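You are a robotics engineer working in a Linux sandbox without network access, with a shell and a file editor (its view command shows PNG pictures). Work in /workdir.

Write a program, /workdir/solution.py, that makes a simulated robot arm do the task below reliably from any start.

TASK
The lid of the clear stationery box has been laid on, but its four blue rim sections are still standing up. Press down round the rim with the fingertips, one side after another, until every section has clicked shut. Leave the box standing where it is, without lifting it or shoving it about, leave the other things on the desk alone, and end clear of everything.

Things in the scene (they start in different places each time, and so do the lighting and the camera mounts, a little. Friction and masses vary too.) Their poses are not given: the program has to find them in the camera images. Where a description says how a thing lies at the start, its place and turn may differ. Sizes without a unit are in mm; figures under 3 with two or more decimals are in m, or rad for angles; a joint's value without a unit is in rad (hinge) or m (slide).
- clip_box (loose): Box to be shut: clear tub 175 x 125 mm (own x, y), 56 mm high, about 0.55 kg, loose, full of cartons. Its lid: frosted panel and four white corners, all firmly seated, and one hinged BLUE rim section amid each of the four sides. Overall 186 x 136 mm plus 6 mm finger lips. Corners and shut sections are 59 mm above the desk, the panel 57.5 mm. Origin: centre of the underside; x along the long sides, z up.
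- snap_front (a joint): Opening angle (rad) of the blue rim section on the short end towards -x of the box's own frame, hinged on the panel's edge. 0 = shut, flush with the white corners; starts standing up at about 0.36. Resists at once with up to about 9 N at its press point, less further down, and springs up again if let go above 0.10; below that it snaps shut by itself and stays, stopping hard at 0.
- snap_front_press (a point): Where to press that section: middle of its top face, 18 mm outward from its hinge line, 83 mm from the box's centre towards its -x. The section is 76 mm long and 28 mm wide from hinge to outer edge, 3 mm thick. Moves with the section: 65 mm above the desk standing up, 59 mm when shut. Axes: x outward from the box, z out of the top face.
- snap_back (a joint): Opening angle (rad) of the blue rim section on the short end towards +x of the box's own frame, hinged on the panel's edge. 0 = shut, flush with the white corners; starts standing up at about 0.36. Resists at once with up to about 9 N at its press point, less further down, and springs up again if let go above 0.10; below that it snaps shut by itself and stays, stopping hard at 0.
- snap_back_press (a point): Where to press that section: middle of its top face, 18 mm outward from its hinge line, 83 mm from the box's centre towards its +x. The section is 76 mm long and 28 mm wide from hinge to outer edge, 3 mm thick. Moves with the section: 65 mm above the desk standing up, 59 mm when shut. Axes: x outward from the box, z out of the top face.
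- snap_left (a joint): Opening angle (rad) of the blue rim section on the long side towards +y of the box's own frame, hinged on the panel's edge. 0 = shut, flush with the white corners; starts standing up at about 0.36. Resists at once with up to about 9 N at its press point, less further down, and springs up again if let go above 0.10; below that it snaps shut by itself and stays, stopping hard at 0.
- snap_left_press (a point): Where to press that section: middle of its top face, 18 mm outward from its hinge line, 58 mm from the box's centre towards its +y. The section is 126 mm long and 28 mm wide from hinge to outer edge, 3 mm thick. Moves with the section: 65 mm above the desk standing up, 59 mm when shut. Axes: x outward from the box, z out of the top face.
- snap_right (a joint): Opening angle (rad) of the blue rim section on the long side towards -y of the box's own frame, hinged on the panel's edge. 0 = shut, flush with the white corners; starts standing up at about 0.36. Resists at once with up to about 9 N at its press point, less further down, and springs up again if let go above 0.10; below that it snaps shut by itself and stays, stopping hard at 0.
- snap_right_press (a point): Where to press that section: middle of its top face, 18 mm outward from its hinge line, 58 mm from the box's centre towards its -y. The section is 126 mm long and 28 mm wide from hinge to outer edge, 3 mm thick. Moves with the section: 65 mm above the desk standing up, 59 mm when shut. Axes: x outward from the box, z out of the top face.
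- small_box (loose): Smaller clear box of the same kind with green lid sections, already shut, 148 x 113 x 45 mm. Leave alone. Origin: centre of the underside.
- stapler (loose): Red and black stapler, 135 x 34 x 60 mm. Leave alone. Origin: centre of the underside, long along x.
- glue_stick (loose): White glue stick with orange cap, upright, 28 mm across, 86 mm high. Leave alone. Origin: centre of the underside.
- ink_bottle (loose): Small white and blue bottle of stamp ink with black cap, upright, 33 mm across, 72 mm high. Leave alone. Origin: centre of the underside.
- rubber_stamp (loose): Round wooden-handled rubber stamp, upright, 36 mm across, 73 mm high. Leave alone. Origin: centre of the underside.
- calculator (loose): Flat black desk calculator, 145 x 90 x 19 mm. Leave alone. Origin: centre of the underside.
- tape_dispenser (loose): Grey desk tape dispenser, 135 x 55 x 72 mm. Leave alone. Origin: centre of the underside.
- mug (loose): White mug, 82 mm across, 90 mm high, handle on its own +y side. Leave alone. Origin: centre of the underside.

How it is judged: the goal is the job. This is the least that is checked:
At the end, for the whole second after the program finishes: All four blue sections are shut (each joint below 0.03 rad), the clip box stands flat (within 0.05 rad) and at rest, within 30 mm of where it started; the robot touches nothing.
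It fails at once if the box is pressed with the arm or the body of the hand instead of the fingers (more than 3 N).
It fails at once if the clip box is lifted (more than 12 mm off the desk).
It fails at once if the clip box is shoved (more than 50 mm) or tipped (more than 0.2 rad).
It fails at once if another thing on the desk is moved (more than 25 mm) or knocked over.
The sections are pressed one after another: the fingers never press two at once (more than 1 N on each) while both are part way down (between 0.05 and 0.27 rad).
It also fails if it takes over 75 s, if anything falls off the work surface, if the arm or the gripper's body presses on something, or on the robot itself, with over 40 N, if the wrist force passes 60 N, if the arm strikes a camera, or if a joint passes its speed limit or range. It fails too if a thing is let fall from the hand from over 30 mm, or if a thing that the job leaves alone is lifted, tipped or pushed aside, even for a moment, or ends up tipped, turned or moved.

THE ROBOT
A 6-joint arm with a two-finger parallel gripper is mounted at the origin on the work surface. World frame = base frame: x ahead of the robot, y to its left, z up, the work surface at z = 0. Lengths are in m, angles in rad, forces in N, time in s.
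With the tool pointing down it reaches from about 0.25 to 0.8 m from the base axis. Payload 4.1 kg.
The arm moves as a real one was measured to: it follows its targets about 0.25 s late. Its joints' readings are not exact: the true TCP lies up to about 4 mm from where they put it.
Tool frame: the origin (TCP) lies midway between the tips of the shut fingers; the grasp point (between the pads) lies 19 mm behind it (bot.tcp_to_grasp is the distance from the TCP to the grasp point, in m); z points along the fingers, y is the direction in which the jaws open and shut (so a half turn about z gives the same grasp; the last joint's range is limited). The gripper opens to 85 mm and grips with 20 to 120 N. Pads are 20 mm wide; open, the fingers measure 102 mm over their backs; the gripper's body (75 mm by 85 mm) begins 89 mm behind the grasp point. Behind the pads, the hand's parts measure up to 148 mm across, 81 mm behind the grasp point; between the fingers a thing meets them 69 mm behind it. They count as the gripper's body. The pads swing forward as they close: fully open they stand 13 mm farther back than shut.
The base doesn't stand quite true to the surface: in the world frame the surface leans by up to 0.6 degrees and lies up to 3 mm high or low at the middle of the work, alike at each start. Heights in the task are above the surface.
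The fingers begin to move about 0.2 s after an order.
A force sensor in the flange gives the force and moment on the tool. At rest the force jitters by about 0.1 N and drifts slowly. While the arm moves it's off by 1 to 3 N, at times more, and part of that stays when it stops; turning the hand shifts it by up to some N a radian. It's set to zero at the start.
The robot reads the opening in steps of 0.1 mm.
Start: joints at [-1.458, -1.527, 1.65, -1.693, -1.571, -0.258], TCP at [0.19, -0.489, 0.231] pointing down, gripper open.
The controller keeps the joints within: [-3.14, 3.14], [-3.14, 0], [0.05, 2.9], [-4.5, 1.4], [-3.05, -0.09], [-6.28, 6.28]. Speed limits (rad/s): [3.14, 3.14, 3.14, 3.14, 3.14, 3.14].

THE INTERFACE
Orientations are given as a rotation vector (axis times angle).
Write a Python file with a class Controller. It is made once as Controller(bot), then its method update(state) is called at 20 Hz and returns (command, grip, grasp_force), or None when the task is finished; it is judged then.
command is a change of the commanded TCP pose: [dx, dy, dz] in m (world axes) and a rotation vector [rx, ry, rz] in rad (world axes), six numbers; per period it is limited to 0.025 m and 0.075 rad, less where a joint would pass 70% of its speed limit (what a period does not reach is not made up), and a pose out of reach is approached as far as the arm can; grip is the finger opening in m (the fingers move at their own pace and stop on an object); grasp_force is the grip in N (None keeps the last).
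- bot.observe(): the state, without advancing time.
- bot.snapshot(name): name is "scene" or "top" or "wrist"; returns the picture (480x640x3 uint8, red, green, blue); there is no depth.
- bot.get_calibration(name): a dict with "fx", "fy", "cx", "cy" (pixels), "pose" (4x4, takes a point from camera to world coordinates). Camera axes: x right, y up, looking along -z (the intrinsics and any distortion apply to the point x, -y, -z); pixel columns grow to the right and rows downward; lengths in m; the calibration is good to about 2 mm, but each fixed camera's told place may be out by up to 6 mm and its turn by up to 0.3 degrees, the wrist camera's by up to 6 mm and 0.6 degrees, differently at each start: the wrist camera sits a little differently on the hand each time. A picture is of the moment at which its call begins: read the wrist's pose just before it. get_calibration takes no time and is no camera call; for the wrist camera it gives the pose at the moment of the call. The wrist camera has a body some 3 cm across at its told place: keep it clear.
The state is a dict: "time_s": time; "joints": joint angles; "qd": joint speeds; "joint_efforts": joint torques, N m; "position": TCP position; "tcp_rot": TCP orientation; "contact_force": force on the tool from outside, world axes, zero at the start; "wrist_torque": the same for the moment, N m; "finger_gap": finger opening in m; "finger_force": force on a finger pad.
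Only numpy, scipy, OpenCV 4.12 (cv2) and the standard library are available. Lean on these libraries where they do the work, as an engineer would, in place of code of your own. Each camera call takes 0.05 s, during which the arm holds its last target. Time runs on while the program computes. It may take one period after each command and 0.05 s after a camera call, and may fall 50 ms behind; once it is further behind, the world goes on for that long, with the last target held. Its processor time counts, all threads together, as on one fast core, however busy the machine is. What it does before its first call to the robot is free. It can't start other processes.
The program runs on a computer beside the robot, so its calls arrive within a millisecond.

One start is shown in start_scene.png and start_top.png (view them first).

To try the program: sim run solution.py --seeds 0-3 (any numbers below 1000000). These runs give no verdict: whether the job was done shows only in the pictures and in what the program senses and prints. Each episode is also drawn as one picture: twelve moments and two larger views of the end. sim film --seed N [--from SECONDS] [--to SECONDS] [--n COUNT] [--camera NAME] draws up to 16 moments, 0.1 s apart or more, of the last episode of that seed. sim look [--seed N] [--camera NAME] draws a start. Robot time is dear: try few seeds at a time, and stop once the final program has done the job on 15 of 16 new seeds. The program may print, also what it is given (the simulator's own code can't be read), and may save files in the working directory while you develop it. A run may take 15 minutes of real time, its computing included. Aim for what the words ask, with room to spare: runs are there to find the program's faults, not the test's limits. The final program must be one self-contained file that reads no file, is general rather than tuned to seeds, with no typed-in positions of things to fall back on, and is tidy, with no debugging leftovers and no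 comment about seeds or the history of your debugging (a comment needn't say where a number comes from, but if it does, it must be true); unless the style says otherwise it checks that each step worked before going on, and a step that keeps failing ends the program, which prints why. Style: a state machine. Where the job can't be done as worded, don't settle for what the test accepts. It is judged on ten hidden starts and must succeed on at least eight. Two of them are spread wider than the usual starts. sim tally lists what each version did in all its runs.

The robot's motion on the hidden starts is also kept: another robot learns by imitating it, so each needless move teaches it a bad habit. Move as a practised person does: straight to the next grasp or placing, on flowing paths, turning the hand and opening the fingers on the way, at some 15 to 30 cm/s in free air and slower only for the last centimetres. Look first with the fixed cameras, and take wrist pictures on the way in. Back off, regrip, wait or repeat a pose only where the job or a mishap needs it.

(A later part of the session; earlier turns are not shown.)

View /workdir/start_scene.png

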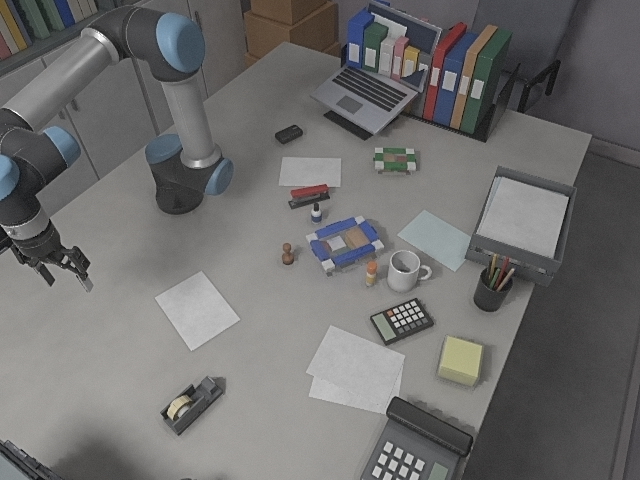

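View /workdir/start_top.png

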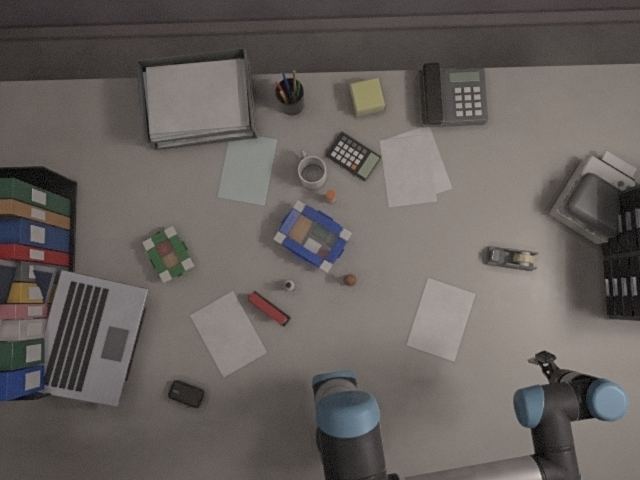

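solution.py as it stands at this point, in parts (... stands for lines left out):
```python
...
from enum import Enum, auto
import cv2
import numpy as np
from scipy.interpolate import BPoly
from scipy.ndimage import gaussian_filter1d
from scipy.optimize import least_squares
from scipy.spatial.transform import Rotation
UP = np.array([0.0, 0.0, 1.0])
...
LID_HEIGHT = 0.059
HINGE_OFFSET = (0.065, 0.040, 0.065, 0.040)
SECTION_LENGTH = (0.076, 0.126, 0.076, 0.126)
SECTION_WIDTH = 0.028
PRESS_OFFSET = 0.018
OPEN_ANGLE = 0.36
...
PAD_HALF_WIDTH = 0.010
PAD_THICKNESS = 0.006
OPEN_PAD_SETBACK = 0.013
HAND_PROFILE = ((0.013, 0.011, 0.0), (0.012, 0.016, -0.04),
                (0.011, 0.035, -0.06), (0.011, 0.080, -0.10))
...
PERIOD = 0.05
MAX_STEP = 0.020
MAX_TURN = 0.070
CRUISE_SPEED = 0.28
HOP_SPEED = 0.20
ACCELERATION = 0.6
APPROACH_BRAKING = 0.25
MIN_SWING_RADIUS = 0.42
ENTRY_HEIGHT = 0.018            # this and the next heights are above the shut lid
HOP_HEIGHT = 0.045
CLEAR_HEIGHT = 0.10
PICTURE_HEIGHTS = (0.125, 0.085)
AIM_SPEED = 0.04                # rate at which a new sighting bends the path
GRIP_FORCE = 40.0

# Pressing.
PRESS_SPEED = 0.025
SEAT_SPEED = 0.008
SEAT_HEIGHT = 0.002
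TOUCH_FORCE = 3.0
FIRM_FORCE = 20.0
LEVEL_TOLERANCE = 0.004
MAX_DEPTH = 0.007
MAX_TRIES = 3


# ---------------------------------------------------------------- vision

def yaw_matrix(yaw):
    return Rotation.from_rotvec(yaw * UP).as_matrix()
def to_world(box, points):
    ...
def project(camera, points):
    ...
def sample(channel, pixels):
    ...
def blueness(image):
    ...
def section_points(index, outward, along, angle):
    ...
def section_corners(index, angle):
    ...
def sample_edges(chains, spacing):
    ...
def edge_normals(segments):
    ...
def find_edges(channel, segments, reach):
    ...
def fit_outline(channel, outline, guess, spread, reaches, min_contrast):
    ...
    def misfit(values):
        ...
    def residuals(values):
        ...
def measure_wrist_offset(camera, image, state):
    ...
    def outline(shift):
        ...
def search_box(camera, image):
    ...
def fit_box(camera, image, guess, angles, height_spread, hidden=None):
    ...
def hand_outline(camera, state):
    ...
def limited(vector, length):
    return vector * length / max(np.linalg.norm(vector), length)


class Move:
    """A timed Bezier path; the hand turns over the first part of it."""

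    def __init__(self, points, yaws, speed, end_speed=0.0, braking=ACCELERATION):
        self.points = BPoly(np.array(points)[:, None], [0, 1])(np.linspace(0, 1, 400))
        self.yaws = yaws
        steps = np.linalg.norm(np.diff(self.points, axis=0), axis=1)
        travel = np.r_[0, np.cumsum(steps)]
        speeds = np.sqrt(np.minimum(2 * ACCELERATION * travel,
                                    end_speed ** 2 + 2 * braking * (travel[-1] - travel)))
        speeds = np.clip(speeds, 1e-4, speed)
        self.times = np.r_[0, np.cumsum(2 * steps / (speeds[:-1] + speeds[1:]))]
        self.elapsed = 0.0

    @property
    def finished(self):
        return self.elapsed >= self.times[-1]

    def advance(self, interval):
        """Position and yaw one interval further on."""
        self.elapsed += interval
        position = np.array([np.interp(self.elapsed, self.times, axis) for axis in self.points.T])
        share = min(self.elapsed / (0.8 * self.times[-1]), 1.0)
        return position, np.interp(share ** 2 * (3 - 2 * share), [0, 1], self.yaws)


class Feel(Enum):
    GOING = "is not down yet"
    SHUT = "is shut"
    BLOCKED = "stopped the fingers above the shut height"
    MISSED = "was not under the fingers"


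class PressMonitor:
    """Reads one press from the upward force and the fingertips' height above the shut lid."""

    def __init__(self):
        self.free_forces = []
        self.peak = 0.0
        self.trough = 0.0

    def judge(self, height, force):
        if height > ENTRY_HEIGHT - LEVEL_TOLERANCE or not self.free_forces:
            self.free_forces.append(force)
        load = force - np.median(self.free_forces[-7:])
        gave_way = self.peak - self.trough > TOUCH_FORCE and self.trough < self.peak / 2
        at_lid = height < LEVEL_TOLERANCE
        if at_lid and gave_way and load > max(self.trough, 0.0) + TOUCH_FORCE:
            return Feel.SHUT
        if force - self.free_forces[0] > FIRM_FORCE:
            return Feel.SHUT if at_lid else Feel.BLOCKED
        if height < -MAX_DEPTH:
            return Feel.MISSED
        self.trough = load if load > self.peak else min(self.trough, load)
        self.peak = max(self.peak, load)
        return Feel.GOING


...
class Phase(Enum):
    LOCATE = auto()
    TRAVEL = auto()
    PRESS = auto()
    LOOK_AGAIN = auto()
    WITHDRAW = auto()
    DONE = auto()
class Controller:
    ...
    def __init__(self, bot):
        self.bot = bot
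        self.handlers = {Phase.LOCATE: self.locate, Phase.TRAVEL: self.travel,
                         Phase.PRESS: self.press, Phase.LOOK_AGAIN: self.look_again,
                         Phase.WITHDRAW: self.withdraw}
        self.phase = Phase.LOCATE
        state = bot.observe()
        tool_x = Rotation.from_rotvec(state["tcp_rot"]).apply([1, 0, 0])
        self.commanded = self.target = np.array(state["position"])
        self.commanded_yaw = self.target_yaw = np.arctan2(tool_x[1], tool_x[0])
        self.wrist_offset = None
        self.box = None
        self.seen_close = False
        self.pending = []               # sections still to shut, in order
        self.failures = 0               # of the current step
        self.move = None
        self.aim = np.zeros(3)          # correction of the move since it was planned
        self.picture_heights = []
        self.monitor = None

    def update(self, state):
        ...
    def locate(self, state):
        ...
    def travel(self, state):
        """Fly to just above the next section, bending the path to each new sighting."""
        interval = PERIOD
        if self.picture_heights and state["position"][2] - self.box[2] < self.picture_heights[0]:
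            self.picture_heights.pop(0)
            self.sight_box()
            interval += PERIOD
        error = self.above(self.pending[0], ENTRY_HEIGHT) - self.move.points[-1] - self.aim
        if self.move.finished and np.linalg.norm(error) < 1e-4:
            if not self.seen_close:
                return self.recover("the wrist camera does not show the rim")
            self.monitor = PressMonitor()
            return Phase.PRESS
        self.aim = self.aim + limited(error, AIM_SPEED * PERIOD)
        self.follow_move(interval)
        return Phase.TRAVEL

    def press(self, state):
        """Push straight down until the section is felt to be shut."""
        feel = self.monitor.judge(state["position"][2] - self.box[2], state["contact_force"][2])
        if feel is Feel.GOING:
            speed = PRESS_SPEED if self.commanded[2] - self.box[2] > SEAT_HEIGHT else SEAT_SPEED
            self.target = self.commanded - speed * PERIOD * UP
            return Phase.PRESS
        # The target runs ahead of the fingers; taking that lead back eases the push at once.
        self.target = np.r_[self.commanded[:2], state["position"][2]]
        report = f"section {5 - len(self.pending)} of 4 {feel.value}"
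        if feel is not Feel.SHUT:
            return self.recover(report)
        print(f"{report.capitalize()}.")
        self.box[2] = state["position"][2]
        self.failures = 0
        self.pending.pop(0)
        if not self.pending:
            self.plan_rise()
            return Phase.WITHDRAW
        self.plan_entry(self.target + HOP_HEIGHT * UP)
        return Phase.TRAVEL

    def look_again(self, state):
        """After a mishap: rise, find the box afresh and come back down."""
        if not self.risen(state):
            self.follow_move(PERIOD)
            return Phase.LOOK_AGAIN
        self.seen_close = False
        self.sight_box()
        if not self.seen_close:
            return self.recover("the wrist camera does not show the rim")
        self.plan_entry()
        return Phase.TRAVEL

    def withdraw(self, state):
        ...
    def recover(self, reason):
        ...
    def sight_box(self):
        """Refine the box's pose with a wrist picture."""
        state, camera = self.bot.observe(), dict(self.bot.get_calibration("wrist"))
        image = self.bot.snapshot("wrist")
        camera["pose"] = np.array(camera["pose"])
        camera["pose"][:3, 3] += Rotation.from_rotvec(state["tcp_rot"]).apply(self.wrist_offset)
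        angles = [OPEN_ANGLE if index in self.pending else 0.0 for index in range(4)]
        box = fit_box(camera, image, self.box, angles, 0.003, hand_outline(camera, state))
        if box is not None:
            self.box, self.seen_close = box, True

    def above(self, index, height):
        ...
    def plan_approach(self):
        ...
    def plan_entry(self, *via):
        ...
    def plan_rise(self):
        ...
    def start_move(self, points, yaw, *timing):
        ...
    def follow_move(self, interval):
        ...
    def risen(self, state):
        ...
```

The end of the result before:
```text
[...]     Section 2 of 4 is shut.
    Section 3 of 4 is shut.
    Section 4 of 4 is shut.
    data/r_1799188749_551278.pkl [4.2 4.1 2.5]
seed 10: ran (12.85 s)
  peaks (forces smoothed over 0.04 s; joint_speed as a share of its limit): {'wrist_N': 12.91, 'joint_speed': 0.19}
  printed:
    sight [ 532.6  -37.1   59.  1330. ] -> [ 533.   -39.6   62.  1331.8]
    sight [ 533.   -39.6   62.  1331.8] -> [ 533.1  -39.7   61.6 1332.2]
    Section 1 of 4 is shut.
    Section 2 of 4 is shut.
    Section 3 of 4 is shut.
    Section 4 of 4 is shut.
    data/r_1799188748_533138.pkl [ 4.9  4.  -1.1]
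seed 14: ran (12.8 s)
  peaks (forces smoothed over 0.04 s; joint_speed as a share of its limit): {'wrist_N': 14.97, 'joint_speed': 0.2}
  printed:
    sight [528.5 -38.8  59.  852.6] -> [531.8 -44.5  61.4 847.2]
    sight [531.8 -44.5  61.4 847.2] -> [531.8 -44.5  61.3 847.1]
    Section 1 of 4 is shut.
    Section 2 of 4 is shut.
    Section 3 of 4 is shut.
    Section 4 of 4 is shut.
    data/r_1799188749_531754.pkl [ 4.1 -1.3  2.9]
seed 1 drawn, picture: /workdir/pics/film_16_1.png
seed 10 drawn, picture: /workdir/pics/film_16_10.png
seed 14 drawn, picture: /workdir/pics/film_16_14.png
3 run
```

```bash
cd /workdir; ls data | grep r_; cat > t3.py <<'E'
import cv2,numpy as np,pickle,glob,sys
np.set_printoptions(suppress=True,precision=1,linewidth=200)
rows=[]
for fn in sys.argv[1:]:
    d=pickle.load(open(fn,'rb'));L=d['log']
    t=np.array([l[0]['time_s'] for l in L]);P=np.array([l[0]['position'] for l in L]);F=np.array([l[0]['contact_force'] for l in L]);C=np.array([l[1] for l in L])
    v=np.r_[0,np.linalg.norm(np.diff(P,axis=0),axis=1)/np.diff(t)]
    print(fn,'long periods',[(round(a,2),round(b,2)) for a,b in zip(t.tolist(),np.diff(t).tolist()) if b>.051])
    im=np.full((400,1300,3),255,np.uint8)
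    for i,l in enumerate(L):
        if l[2]=='PRESS': cv2.rectangle(im,(int(t[i]*100),0),(int(t[i]*100+5),400),(235,235,235),-1)
    for k in range(0,400,50): cv2.line(im,(0,k),(1300,k),(210,210,210))
    for y,c in (((P[:,2]-.06)*5000,(255,0,0)),((C[:,2]-.06)*5000,(255,200,150)),(F[:,2]*10,(0,0,255)),(v*1000,(0,150,0))):
        cv2.polylines(im,[np.c_[t*100,350-y].astype(np.int32)],False,c,1,cv2.LINE_AA)
    rows.append(np.hstack([im,d['pics'][-2][3][:400,:,::-1]]))
cv2.imwrite('m.png',np.vstack(rows))
E
python3 t3.py data/r_*
```

View /workdir/m.png

View /workdir/pics/film_16_10.png

```text
r_1799188748_533138.pkl
r_1799188749_531754.pkl
r_1799188749_551278.pkl
data/r_1799188748_533138.pkl long periods [(0.0, 0.15), (2.1, 0.1), (2.4, 0.1)]
data/r_1799188749_531754.pkl long periods [(0.0, 0.15), (2.1, 0.1), (2.35, 0.1)]
data/r_1799188749_551278.pkl long periods [(0.0, 0.15), (2.85, 0.1), (3.2, 0.1)]
```

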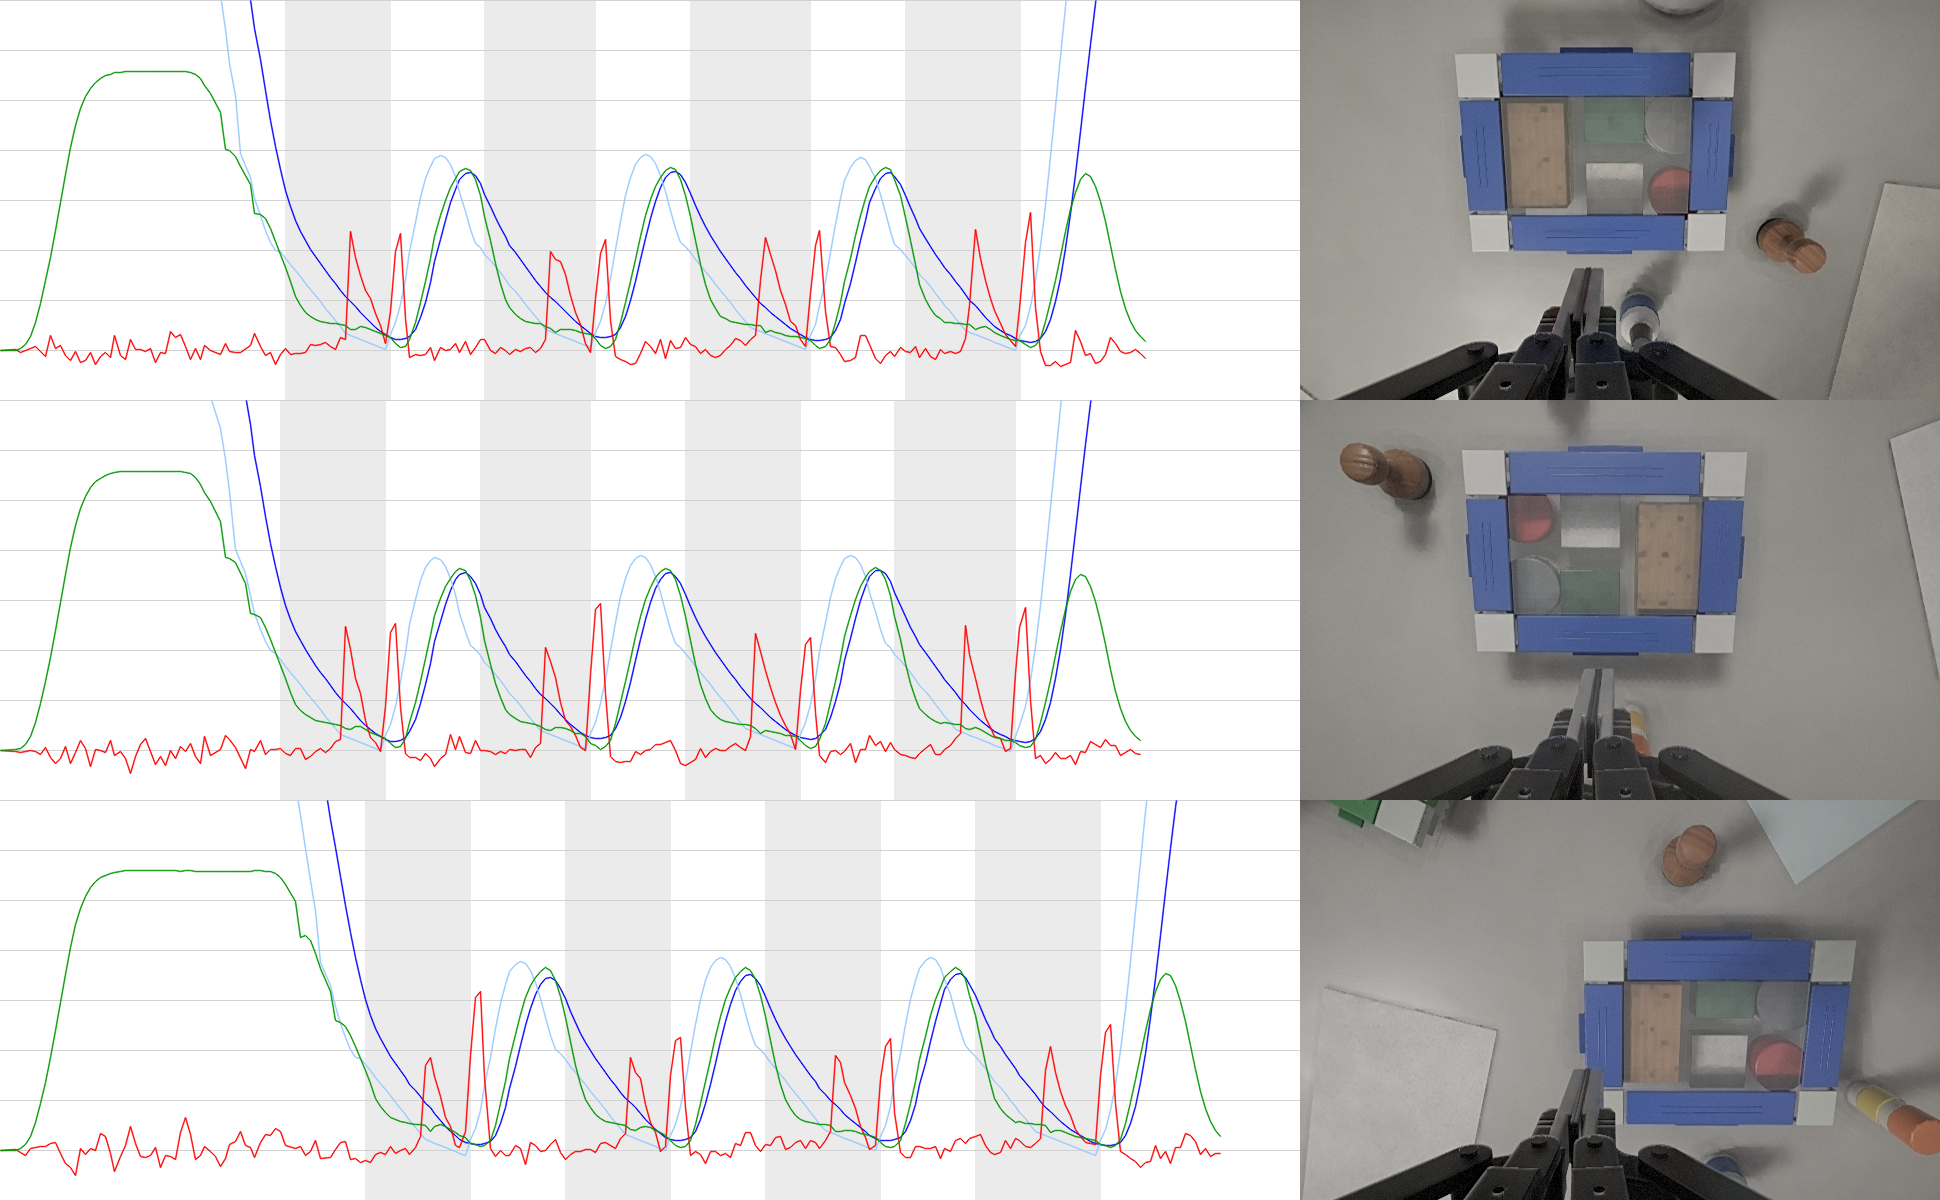

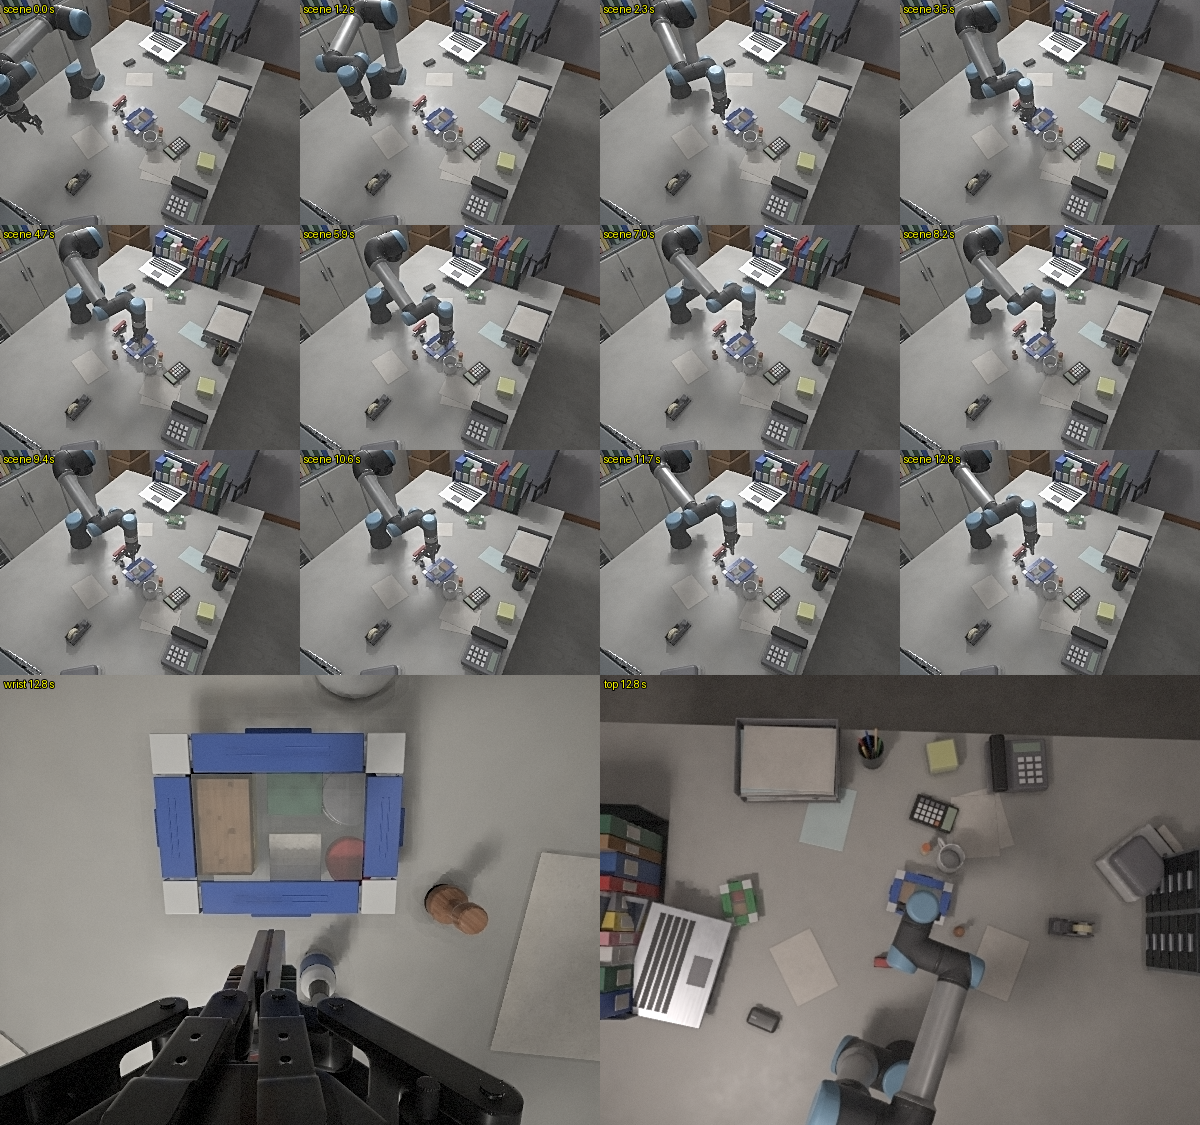

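```bash
cd /workdir; cat > t4.py <<'E'
import cv2,numpy as np,pickle,glob,sys
import solution as S
from scipy.spatial.transform import Rotation as R
np.set_printoptions(suppress=True,precision=2,linewidth=200)
out=[]
for fn in sys.argv[1:]:
    d=pickle.load(open(fn,'rb'))
    n,tag,c,im,st=[p for p in d['pics'] if p[0]=='wrist'][-1]
    off=d.get('off',np.array([4.2,4.1,2.6])/1e3); b=d['boxes'][1] if 'boxes' in d else np.array([.5513,.1923,.0603,2.3218])
    c['pose'][:3,3]+=R.from_rotvec(st['tcp_rot']).apply(off)
    e=S.fit_box(c,im,b,[0]*4,.003,S.hand_outline(c,st)); print(fn,'moved mm/mrad',(e-b)*1e3)
    row=[]
    g=np.stack(np.broadcast_arrays(np.arange(-.11,.11,.0005)[None],np.arange(-.085,.085,.0005)[:,None],0.),-1)
    row.append(S.sample(im,S.project(c,S.to_world(e,g)))[:,:,::-1])
    n,tag,c,im,st=d['pics'][-1]; u,v=S.project(c,e[:3]).astype(int)
    row.append(cv2.resize(im[v-40:v+45,u-55:u+55,::-1],row[0].shape[1::-1],interpolation=cv2.INTER_CUBIC))
    out.append(np.vstack(row))
cv2.imwrite('m.png',np.hstack(out))
E
python3 t4.py data/q_* data/r_*
cat > faulttail.py <<'E'

_C=Controller
class Controller(_C):
    n=0
    def above(s,i,h):
        p=super().above(i,h)
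        out=yaw_matrix(s.box[3]+i*np.pi/2)[:,0]
        if len(s.pending)==3 and s.failures==0: p=p-0.018*out
        if len(s.pending)==1: p=p-0.018*out
        return p
E
cat solution.py faulttail.py > fault.py; sim run fault.py --seeds 1
```

View /workdir/m.png

```text
data/q_1799188572252.pkl moved mm/mrad [ 2.06  0.16  2.35 -7.62]
data/r_1799188748_533138.pkl moved mm/mrad [0.67 0.56 1.64 2.29]
data/r_1799188749_531754.pkl moved mm/mrad [ 0.65  0.54  2.26 -0.69]
data/r_1799188749_551278.pkl moved mm/mrad [1.16 2.3  2.94 3.86]
seed 1: ran (13.4 s)
  peaks (forces smoothed over 0.04 s; joint_speed as a share of its limit): {'wrist_N': 29.46, 'joint_speed': 0.23}
  printed:
    Section 1 of 4 is shut.
    Section 2 of 4 is shut.
    Section 3 of 4 is shut.
    Section 4 of 4 is shut.
seed 1 drawn, picture: /workdir/pics/film_17_1.png
1 run
```

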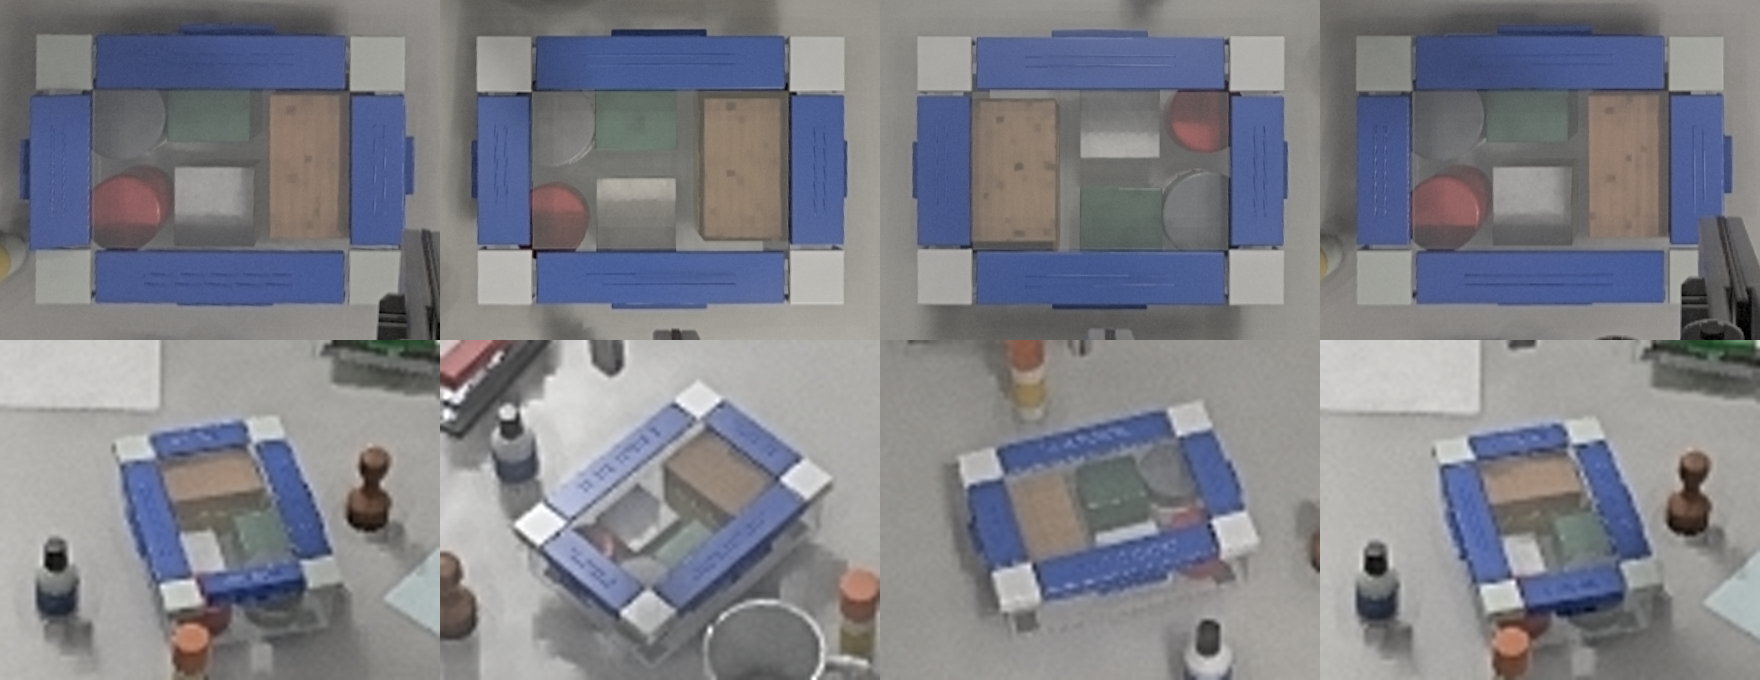

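View /workdir/pics/film_17_1.png

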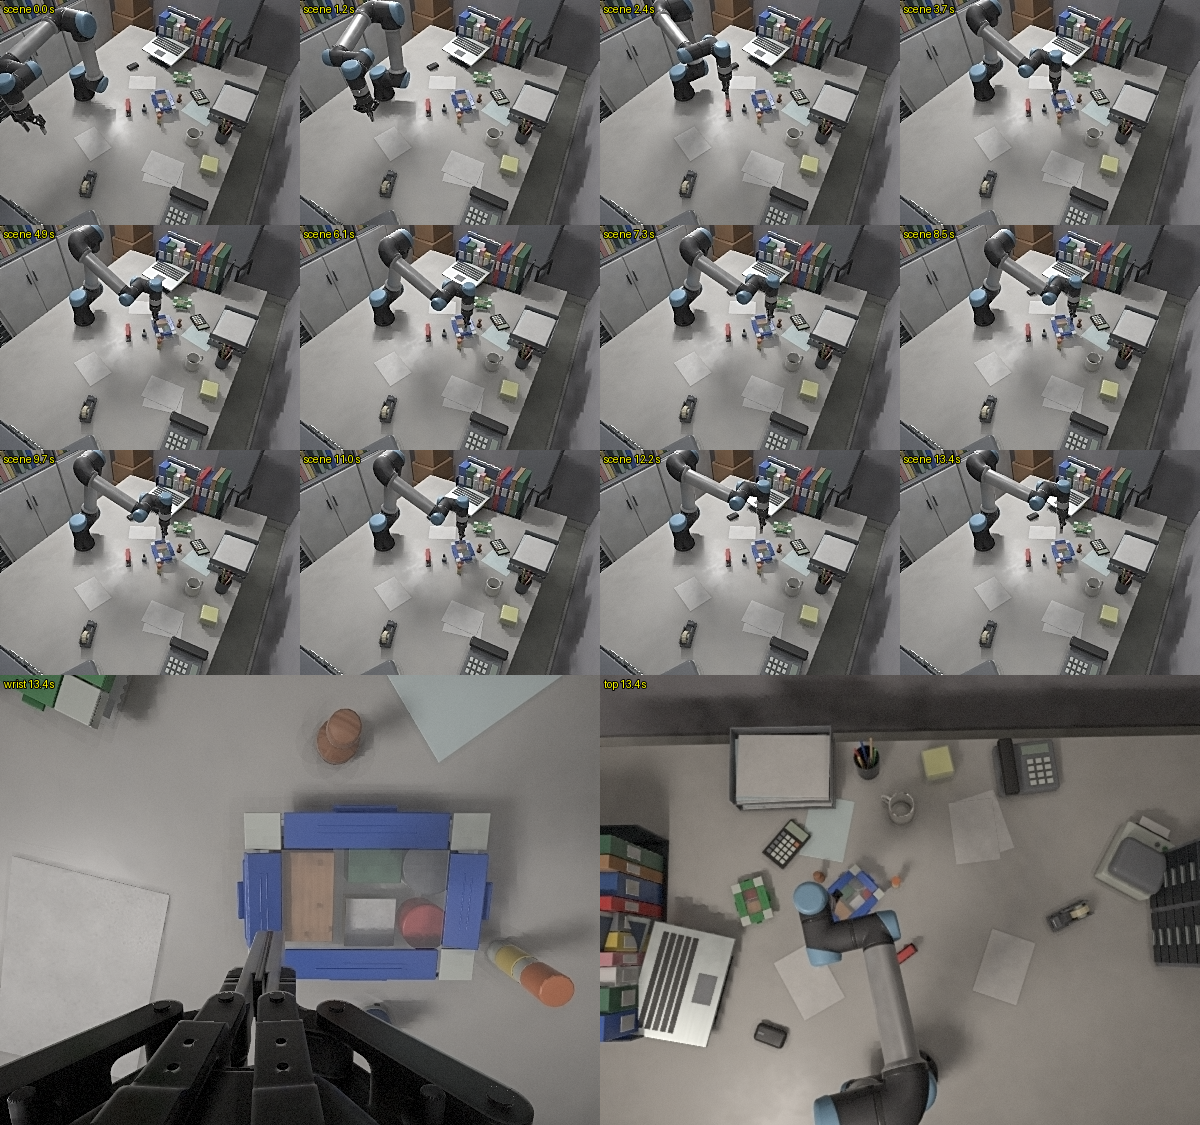

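```bash
cd /workdir; python3 - <<'E'
s=open('solution.py').read()
def rep(a,b):
    global s
    assert s.count(a)==1,a
    s=s.replace(a,b)
rep('''TOUCH_FORCE = 3.0
FIRM_FORCE = 20.0
LEVEL_TOLERANCE = 0.004
MAX_DEPTH = 0.007
''','''FREE_HEIGHT = 0.014             # above this the fingers touch nothing
LEVEL_TOLERANCE = 0.005         # of the stop that follows a click
FLUSH_TOLERANCE = 0.001         # of a stop on a section that is shut already
MAX_DEPTH = 0.007
TOUCH_FORCE = 3.0
FIRM_FORCE = 20.0
''')
rep('"stopped the fingers above the shut height"','"stopped the fingers without a click"')
rep('''above the shut lid."""

    def __init__(self):
''','''above the shut lid.

    With may_be_shut, a firm stop flush with the lid counts as shut without a click.
    """

    def __init__(self, may_be_shut):
        self.may_be_shut = may_be_shut
''')
rep("height > ENTRY_HEIGHT - LEVEL_TOLERANCE","height > FREE_HEIGHT")
rep('''        at_lid = height < LEVEL_TOLERANCE
        if at_lid and gave_way and''','''        if gave_way and height < LEVEL_TOLERANCE and''')
rep('''            return Feel.SHUT if at_lid else Feel.BLOCKED''','''            flush = abs(height) < FLUSH_TOLERANCE
            return Feel.SHUT if self.may_be_shut and flush else Feel.BLOCKED''')
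rep("PressMonitor()","PressMonitor(may_be_shut=self.height_felt and self.failures > 0)")
rep('''        self.seen_close = False
        self.pending = []''','''        self.seen_close = False
        self.height_felt = False
        self.pending = []''')
rep('''        self.box[2] = state["position"][2]
''','''        self.box[2], self.height_felt = state["position"][2], True
''')
rep('''        box = fit_box(camera, image, self.box, angles, 0.003, hand''','''        height_spread = 1e-5 if self.height_felt else 0.003
        box = fit_box(camera, image, self.box, angles, height_spread, hand''')
open('solution.py','w').write(s)
E
cat solution.py faulttail.py > fault.py; sim run fault.py --seeds 1
```

```text
seed 1: ran (22.55 s)
  peaks (forces smoothed over 0.04 s; joint_speed as a share of its limit): {'wrist_N': 27.05, 'joint_speed': 0.23}
  printed:
    Section 1 of 4 is shut.
    Trying again: section 2 of 4 stopped the fingers without a click.
    Section 2 of 4 is shut.
    Section 3 of 4 is shut.
    Trying again: section 4 of 4 stopped the fingers without a click.
    Trying again: section 4 of 4 stopped the fingers without a click.
    Giving up: section 4 of 4 stopped the fingers without a click.
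seed 1 drawn, picture: /workdir/pics/film_18_1.png
1 run
```

```bash
cd /workdir; sim run solution.py --seeds 1000-1007 | grep -v printed | tr -s ' ' | paste -sd' ' | sed 's/seed /\nseed /g; s/peaks ([^)]*)//g'
cat > t5.py <<'E'
import cv2,numpy as np,glob,sys
a=[cv2.imread(glob.glob(f'pics/film_*_{s}.png')[-1])[675:,:600] for s in range(int(sys.argv[1]),int(sys.argv[1])+8)]
a.append(a[0]*0)
cv2.imwrite('m.png',np.vstack([np.hstack(a[i:i+3]) for i in (0,3,6)]))
E
python3 t5.py 1000
```

View /workdir/m.png

```text

seed 1000: ran (12.8 s)  : {'wrist_N': 15.57, 'joint_speed': 0.21}  Section 1 of 4 is shut.  Section 2 of 4 is shut.  Section 3 of 4 is shut.  Section 4 of 4 is shut. 
seed 1001: ran (12.95 s)  : {'wrist_N': 19.56, 'joint_speed': 0.21}  Section 1 of 4 is shut.  Section 2 of 4 is shut.  Section 3 of 4 is shut.  Section 4 of 4 is shut. 
seed 1002: ran (12.8 s)  : {'wrist_N': 23.45, 'joint_speed': 0.19}  Section 1 of 4 is shut.  Section 2 of 4 is shut.  Section 3 of 4 is shut.  Section 4 of 4 is shut. 
seed 1003: ran (13.0 s)  : {'wrist_N': 14.95, 'joint_speed': 0.2}  Section 1 of 4 is shut.  Section 2 of 4 is shut.  Section 3 of 4 is shut.  Section 4 of 4 is shut. 
seed 1004: ran (13.1 s)  : {'wrist_N': 17.48, 'joint_speed': 0.2}  Section 1 of 4 is shut.  Section 2 of 4 is shut.  Section 3 of 4 is shut.  Section 4 of 4 is shut. 
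seed 1005: ran (13.25 s)  : {'wrist_N': 11.82, 'joint_speed': 0.2}  Section 1 of 4 is shut.  Section 2 of 4 is shut.  Section 3 of 4 is shut.  Section 4 of 4 is shut. 
seed 1006: ran (13.2 s)  : {'wrist_N': 16.42, 'joint_speed': 0.23}  Section 1 of 4 is shut.  Section 2 of 4 is shut.  Section 3 of 4 is shut.  Section 4 of 4 is shut. 
seed 1007: ran (13.55 s)  : {'wrist_N': 11.44, 'joint_speed': 0.22}  Section 1 of 4 is shut.  Section 2 of 4 is shut.  Section 3 of 4 is shut.  Section 4 of 4 is shut. 
seed 1000 drawn, picture: /workdir/pics/film_26_1000.png 
seed 1001 drawn, picture: /workdir/pics/film_26_1001.png 
seed 1002 drawn, picture: /workdir/pics/film_26_1002.png 
seed 1003 drawn, picture: /workdir/pics/film_26_1003.png 
seed 1004 drawn, picture: /workdir/pics/film_26_1004.png 
seed 1005 drawn, picture: /workdir/pics/film_26_1005.png 
seed 1006 drawn, picture: /workdir/pics/film_26_1006.png 
seed 1007 drawn, picture: /workdir/pics/film_26_1007.png 8 run
```

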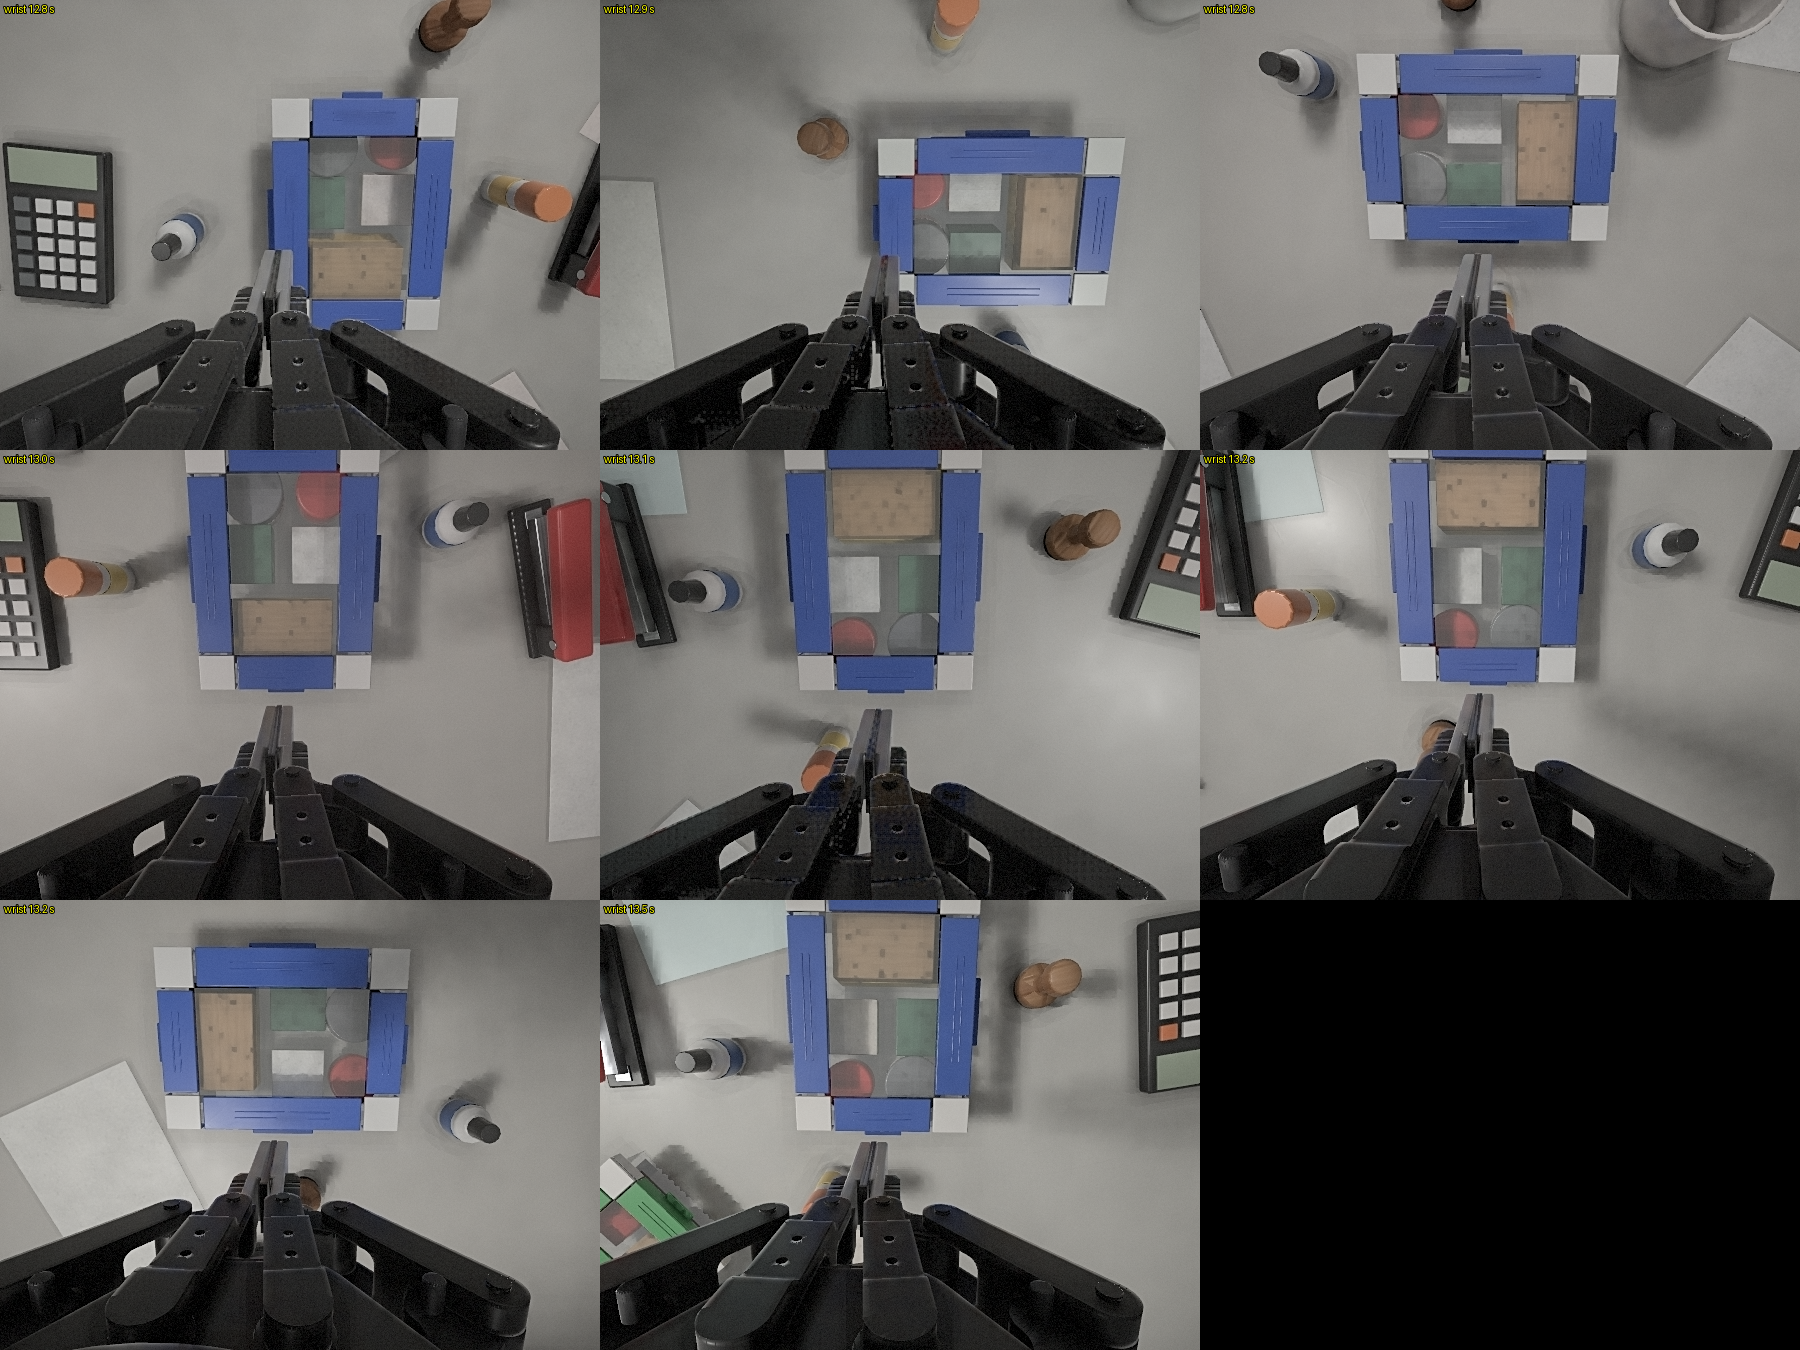

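```bash
cd /workdir; mkdir -p old; mv data/r_* old/; cat solution.py devtail.py > dev.py; sim run dev.py --seeds 1002; python3 -c "
import numpy as np,pickle,glob
np.set_printoptions(suppress=True,precision=1)
d=pickle.load(open(glob.glob('data/r_*')[0],'rb'))
for st,c,ph,z in d['log']:
    if st['contact_force'][2]>2.5 or (st['time_s']<4.3 and st['position'][2]<.073): print('%.2f %s z %.1f cmd %.1f lid %.1f'%(st['time_s'],ph,st['position'][2]*1e3,c[2]*1e3,z*1e3),st['contact_force'])
"
```

```text
seed 1002: ran (12.9 s)
  peaks (forces smoothed over 0.04 s; joint_speed as a share of its limit): {'wrist_N': 23.15, 'joint_speed': 0.19}
  printed:
    sight [ 547.8   13.7   59.  1817.7] -> [ 544.5   20.3   58.7 1813.4]
    sight [ 544.5   20.3   58.7 1813.4] -> [ 544.5   19.7   58.5 1809.1]
    Section 1 of 4 is shut.
    Section 2 of 4 is shut.
    Section 3 of 4 is shut.
    Section 4 of 4 is shut.
    data/r_1799215276_544451.pkl [ 1.8 -0.   6.9]
seed 1002 drawn, picture: /workdir/pics/film_27_1002.png
1 run
3.50 PRESS z 72.7 cmd 65.3 lid 58.5 [-1.6  5.5  1.1]
3.55 PRESS z 71.4 cmd 64.0 lid 58.5 [-2.3  5.2  1.5]
3.60 PRESS z 70.2 cmd 62.8 lid 58.5 [-3.1  5.1  2.9]
3.65 PRESS z 69.3 cmd 61.5 lid 58.5 [-5.2  3.7 10.8]
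3.70 PRESS z 68.2 cmd 60.3 lid 58.5 [-2.9  2.2  9.3]
3.75 PRESS z 67.0 cmd 59.9 lid 58.5 [-1.7  2.2  7.1]
3.80 PRESS z 65.7 cmd 59.5 lid 58.5 [-1.2  3.3  4.6]
3.85 PRESS z 64.3 cmd 59.1 lid 58.5 [-0.5  4.5  2.4]
3.90 PRESS z 62.9 cmd 58.7 lid 58.5 [-1.8  6.2 -0.5]
3.95 TRAVEL z 62.1 cmd 62.9 lid 62.1 [-7.5  6.1 15.6]
4.00 TRAVEL z 61.9 cmd 65.1 lid 62.1 [-8.6  6.9 22.4]
4.05 TRAVEL z 61.9 cmd 68.8 lid 62.1 [-8.6  6.8 23. ]
4.10 TRAVEL z 62.1 cmd 73.7 lid 62.1 [-5.1  5.9 12.7]
4.15 TRAVEL z 62.6 cmd 79.4 lid 62.1 [-1.3  5.3 -0.6]
4.20 TRAVEL z 63.6 cmd 85.1 lid 62.1 [-1.4  5.1 -0.3]
4.25 TRAVEL z 65.9 cmd 90.2 lid 62.1 [-1.4  4.8 -1.1]
5.55 PRESS z 70.2 cmd 63.4 lid 62.1 [-1.5  5.8 10.7]
5.60 PRESS z 69.3 cmd 63.0 lid 62.1 [-0.2  6.8  9.7]
5.65 PRESS z 68.3 cmd 62.6 lid 62.1 [2.2 7.6 7.8]
5.70 PRESS z 67.2 cmd 62.2 lid 62.1 [1.7 6.7 5.9]
5.75 PRESS z 66.1 cmd 61.8 lid 62.1 [0.6 6.6 4.2]
5.80 PRESS z 65.2 cmd 61.4 lid 62.1 [0.3 6.2 3.3]
6.00 TRAVEL z 62.4 cmd 63.2 lid 62.4 [-3.8  5.4  5.9]
6.05 TRAVEL z 62.2 cmd 65.4 lid 62.4 [-5.5  5.5 10. ]
6.10 TRAVEL z 62.2 cmd 69.1 lid 62.4 [-6.8  5.6 11.9]
6.15 TRAVEL z 62.4 cmd 74.1 lid 62.4 [-3.8  5.4  4.6]
7.65 PRESS z 69.0 cmd 63.4 lid 62.4 [-3.8  7.  10. ]
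7.70 PRESS z 68.2 cmd 63.0 lid 62.4 [-4.3  8.5 10. ]
7.75 PRESS z 67.2 cmd 62.6 lid 62.4 [-2.6  9.   8.8]
7.80 PRESS z 66.3 cmd 62.2 lid 62.4 [-2.3  8.8  6.9]
7.85 PRESS z 65.4 cmd 61.8 lid 62.4 [-1.8  8.9  5.7]
7.90 PRESS z 64.6 cmd 61.4 lid 62.4 [-1.9  7.7  4.5]
7.95 PRESS z 64.0 cmd 61.0 lid 62.4 [-1.9  6.7  2.9]
8.15 TRAVEL z 61.8 cmd 62.6 lid 61.8 [-1.8  4.6  3.9]
8.20 TRAVEL z 61.6 cmd 64.8 lid 61.8 [-4.9  4.6  8.5]
8.25 TRAVEL z 61.5 cmd 68.5 lid 61.8 [-4.6  5.  10.2]
8.30 TRAVEL z 61.7 cmd 73.4 lid 61.8 [-2.4  5.1  2.6]
9.75 PRESS z 69.6 cmd 63.2 lid 61.8 [-6.2  5.3 10.2]
9.80 PRESS z 68.6 cmd 62.8 lid 61.8 [-6.5  4.3 11.7]
9.85 PRESS z 67.5 cmd 62.4 lid 61.8 [-5.7  4.8  8.6]
9.90 PRESS z 66.3 cmd 62.0 lid 61.8 [-4.8  4.9  6.7]
9.95 PRESS z 65.3 cmd 61.6 lid 61.8 [-4.2  4.4  5.3]
10.00 PRESS z 64.4 cmd 61.2 lid 61.8 [-4.5  4.6  3.2]
10.25 WITHDRAW z 61.7 cmd 62.5 lid 61.7 [-5.5  5.8  8.7]
10.30 WITHDRAW z 61.5 cmd 64.7 lid 61.7 [-7.6  6.4 13.9]
10.35 WITHDRAW z 61.5 cmd 68.5 lid 61.7 [-7.5  6.1 14.9]
10.40 WITHDRAW z 61.7 cmd 73.7 lid 61.7 [-3.7  5.8  5.4]
```

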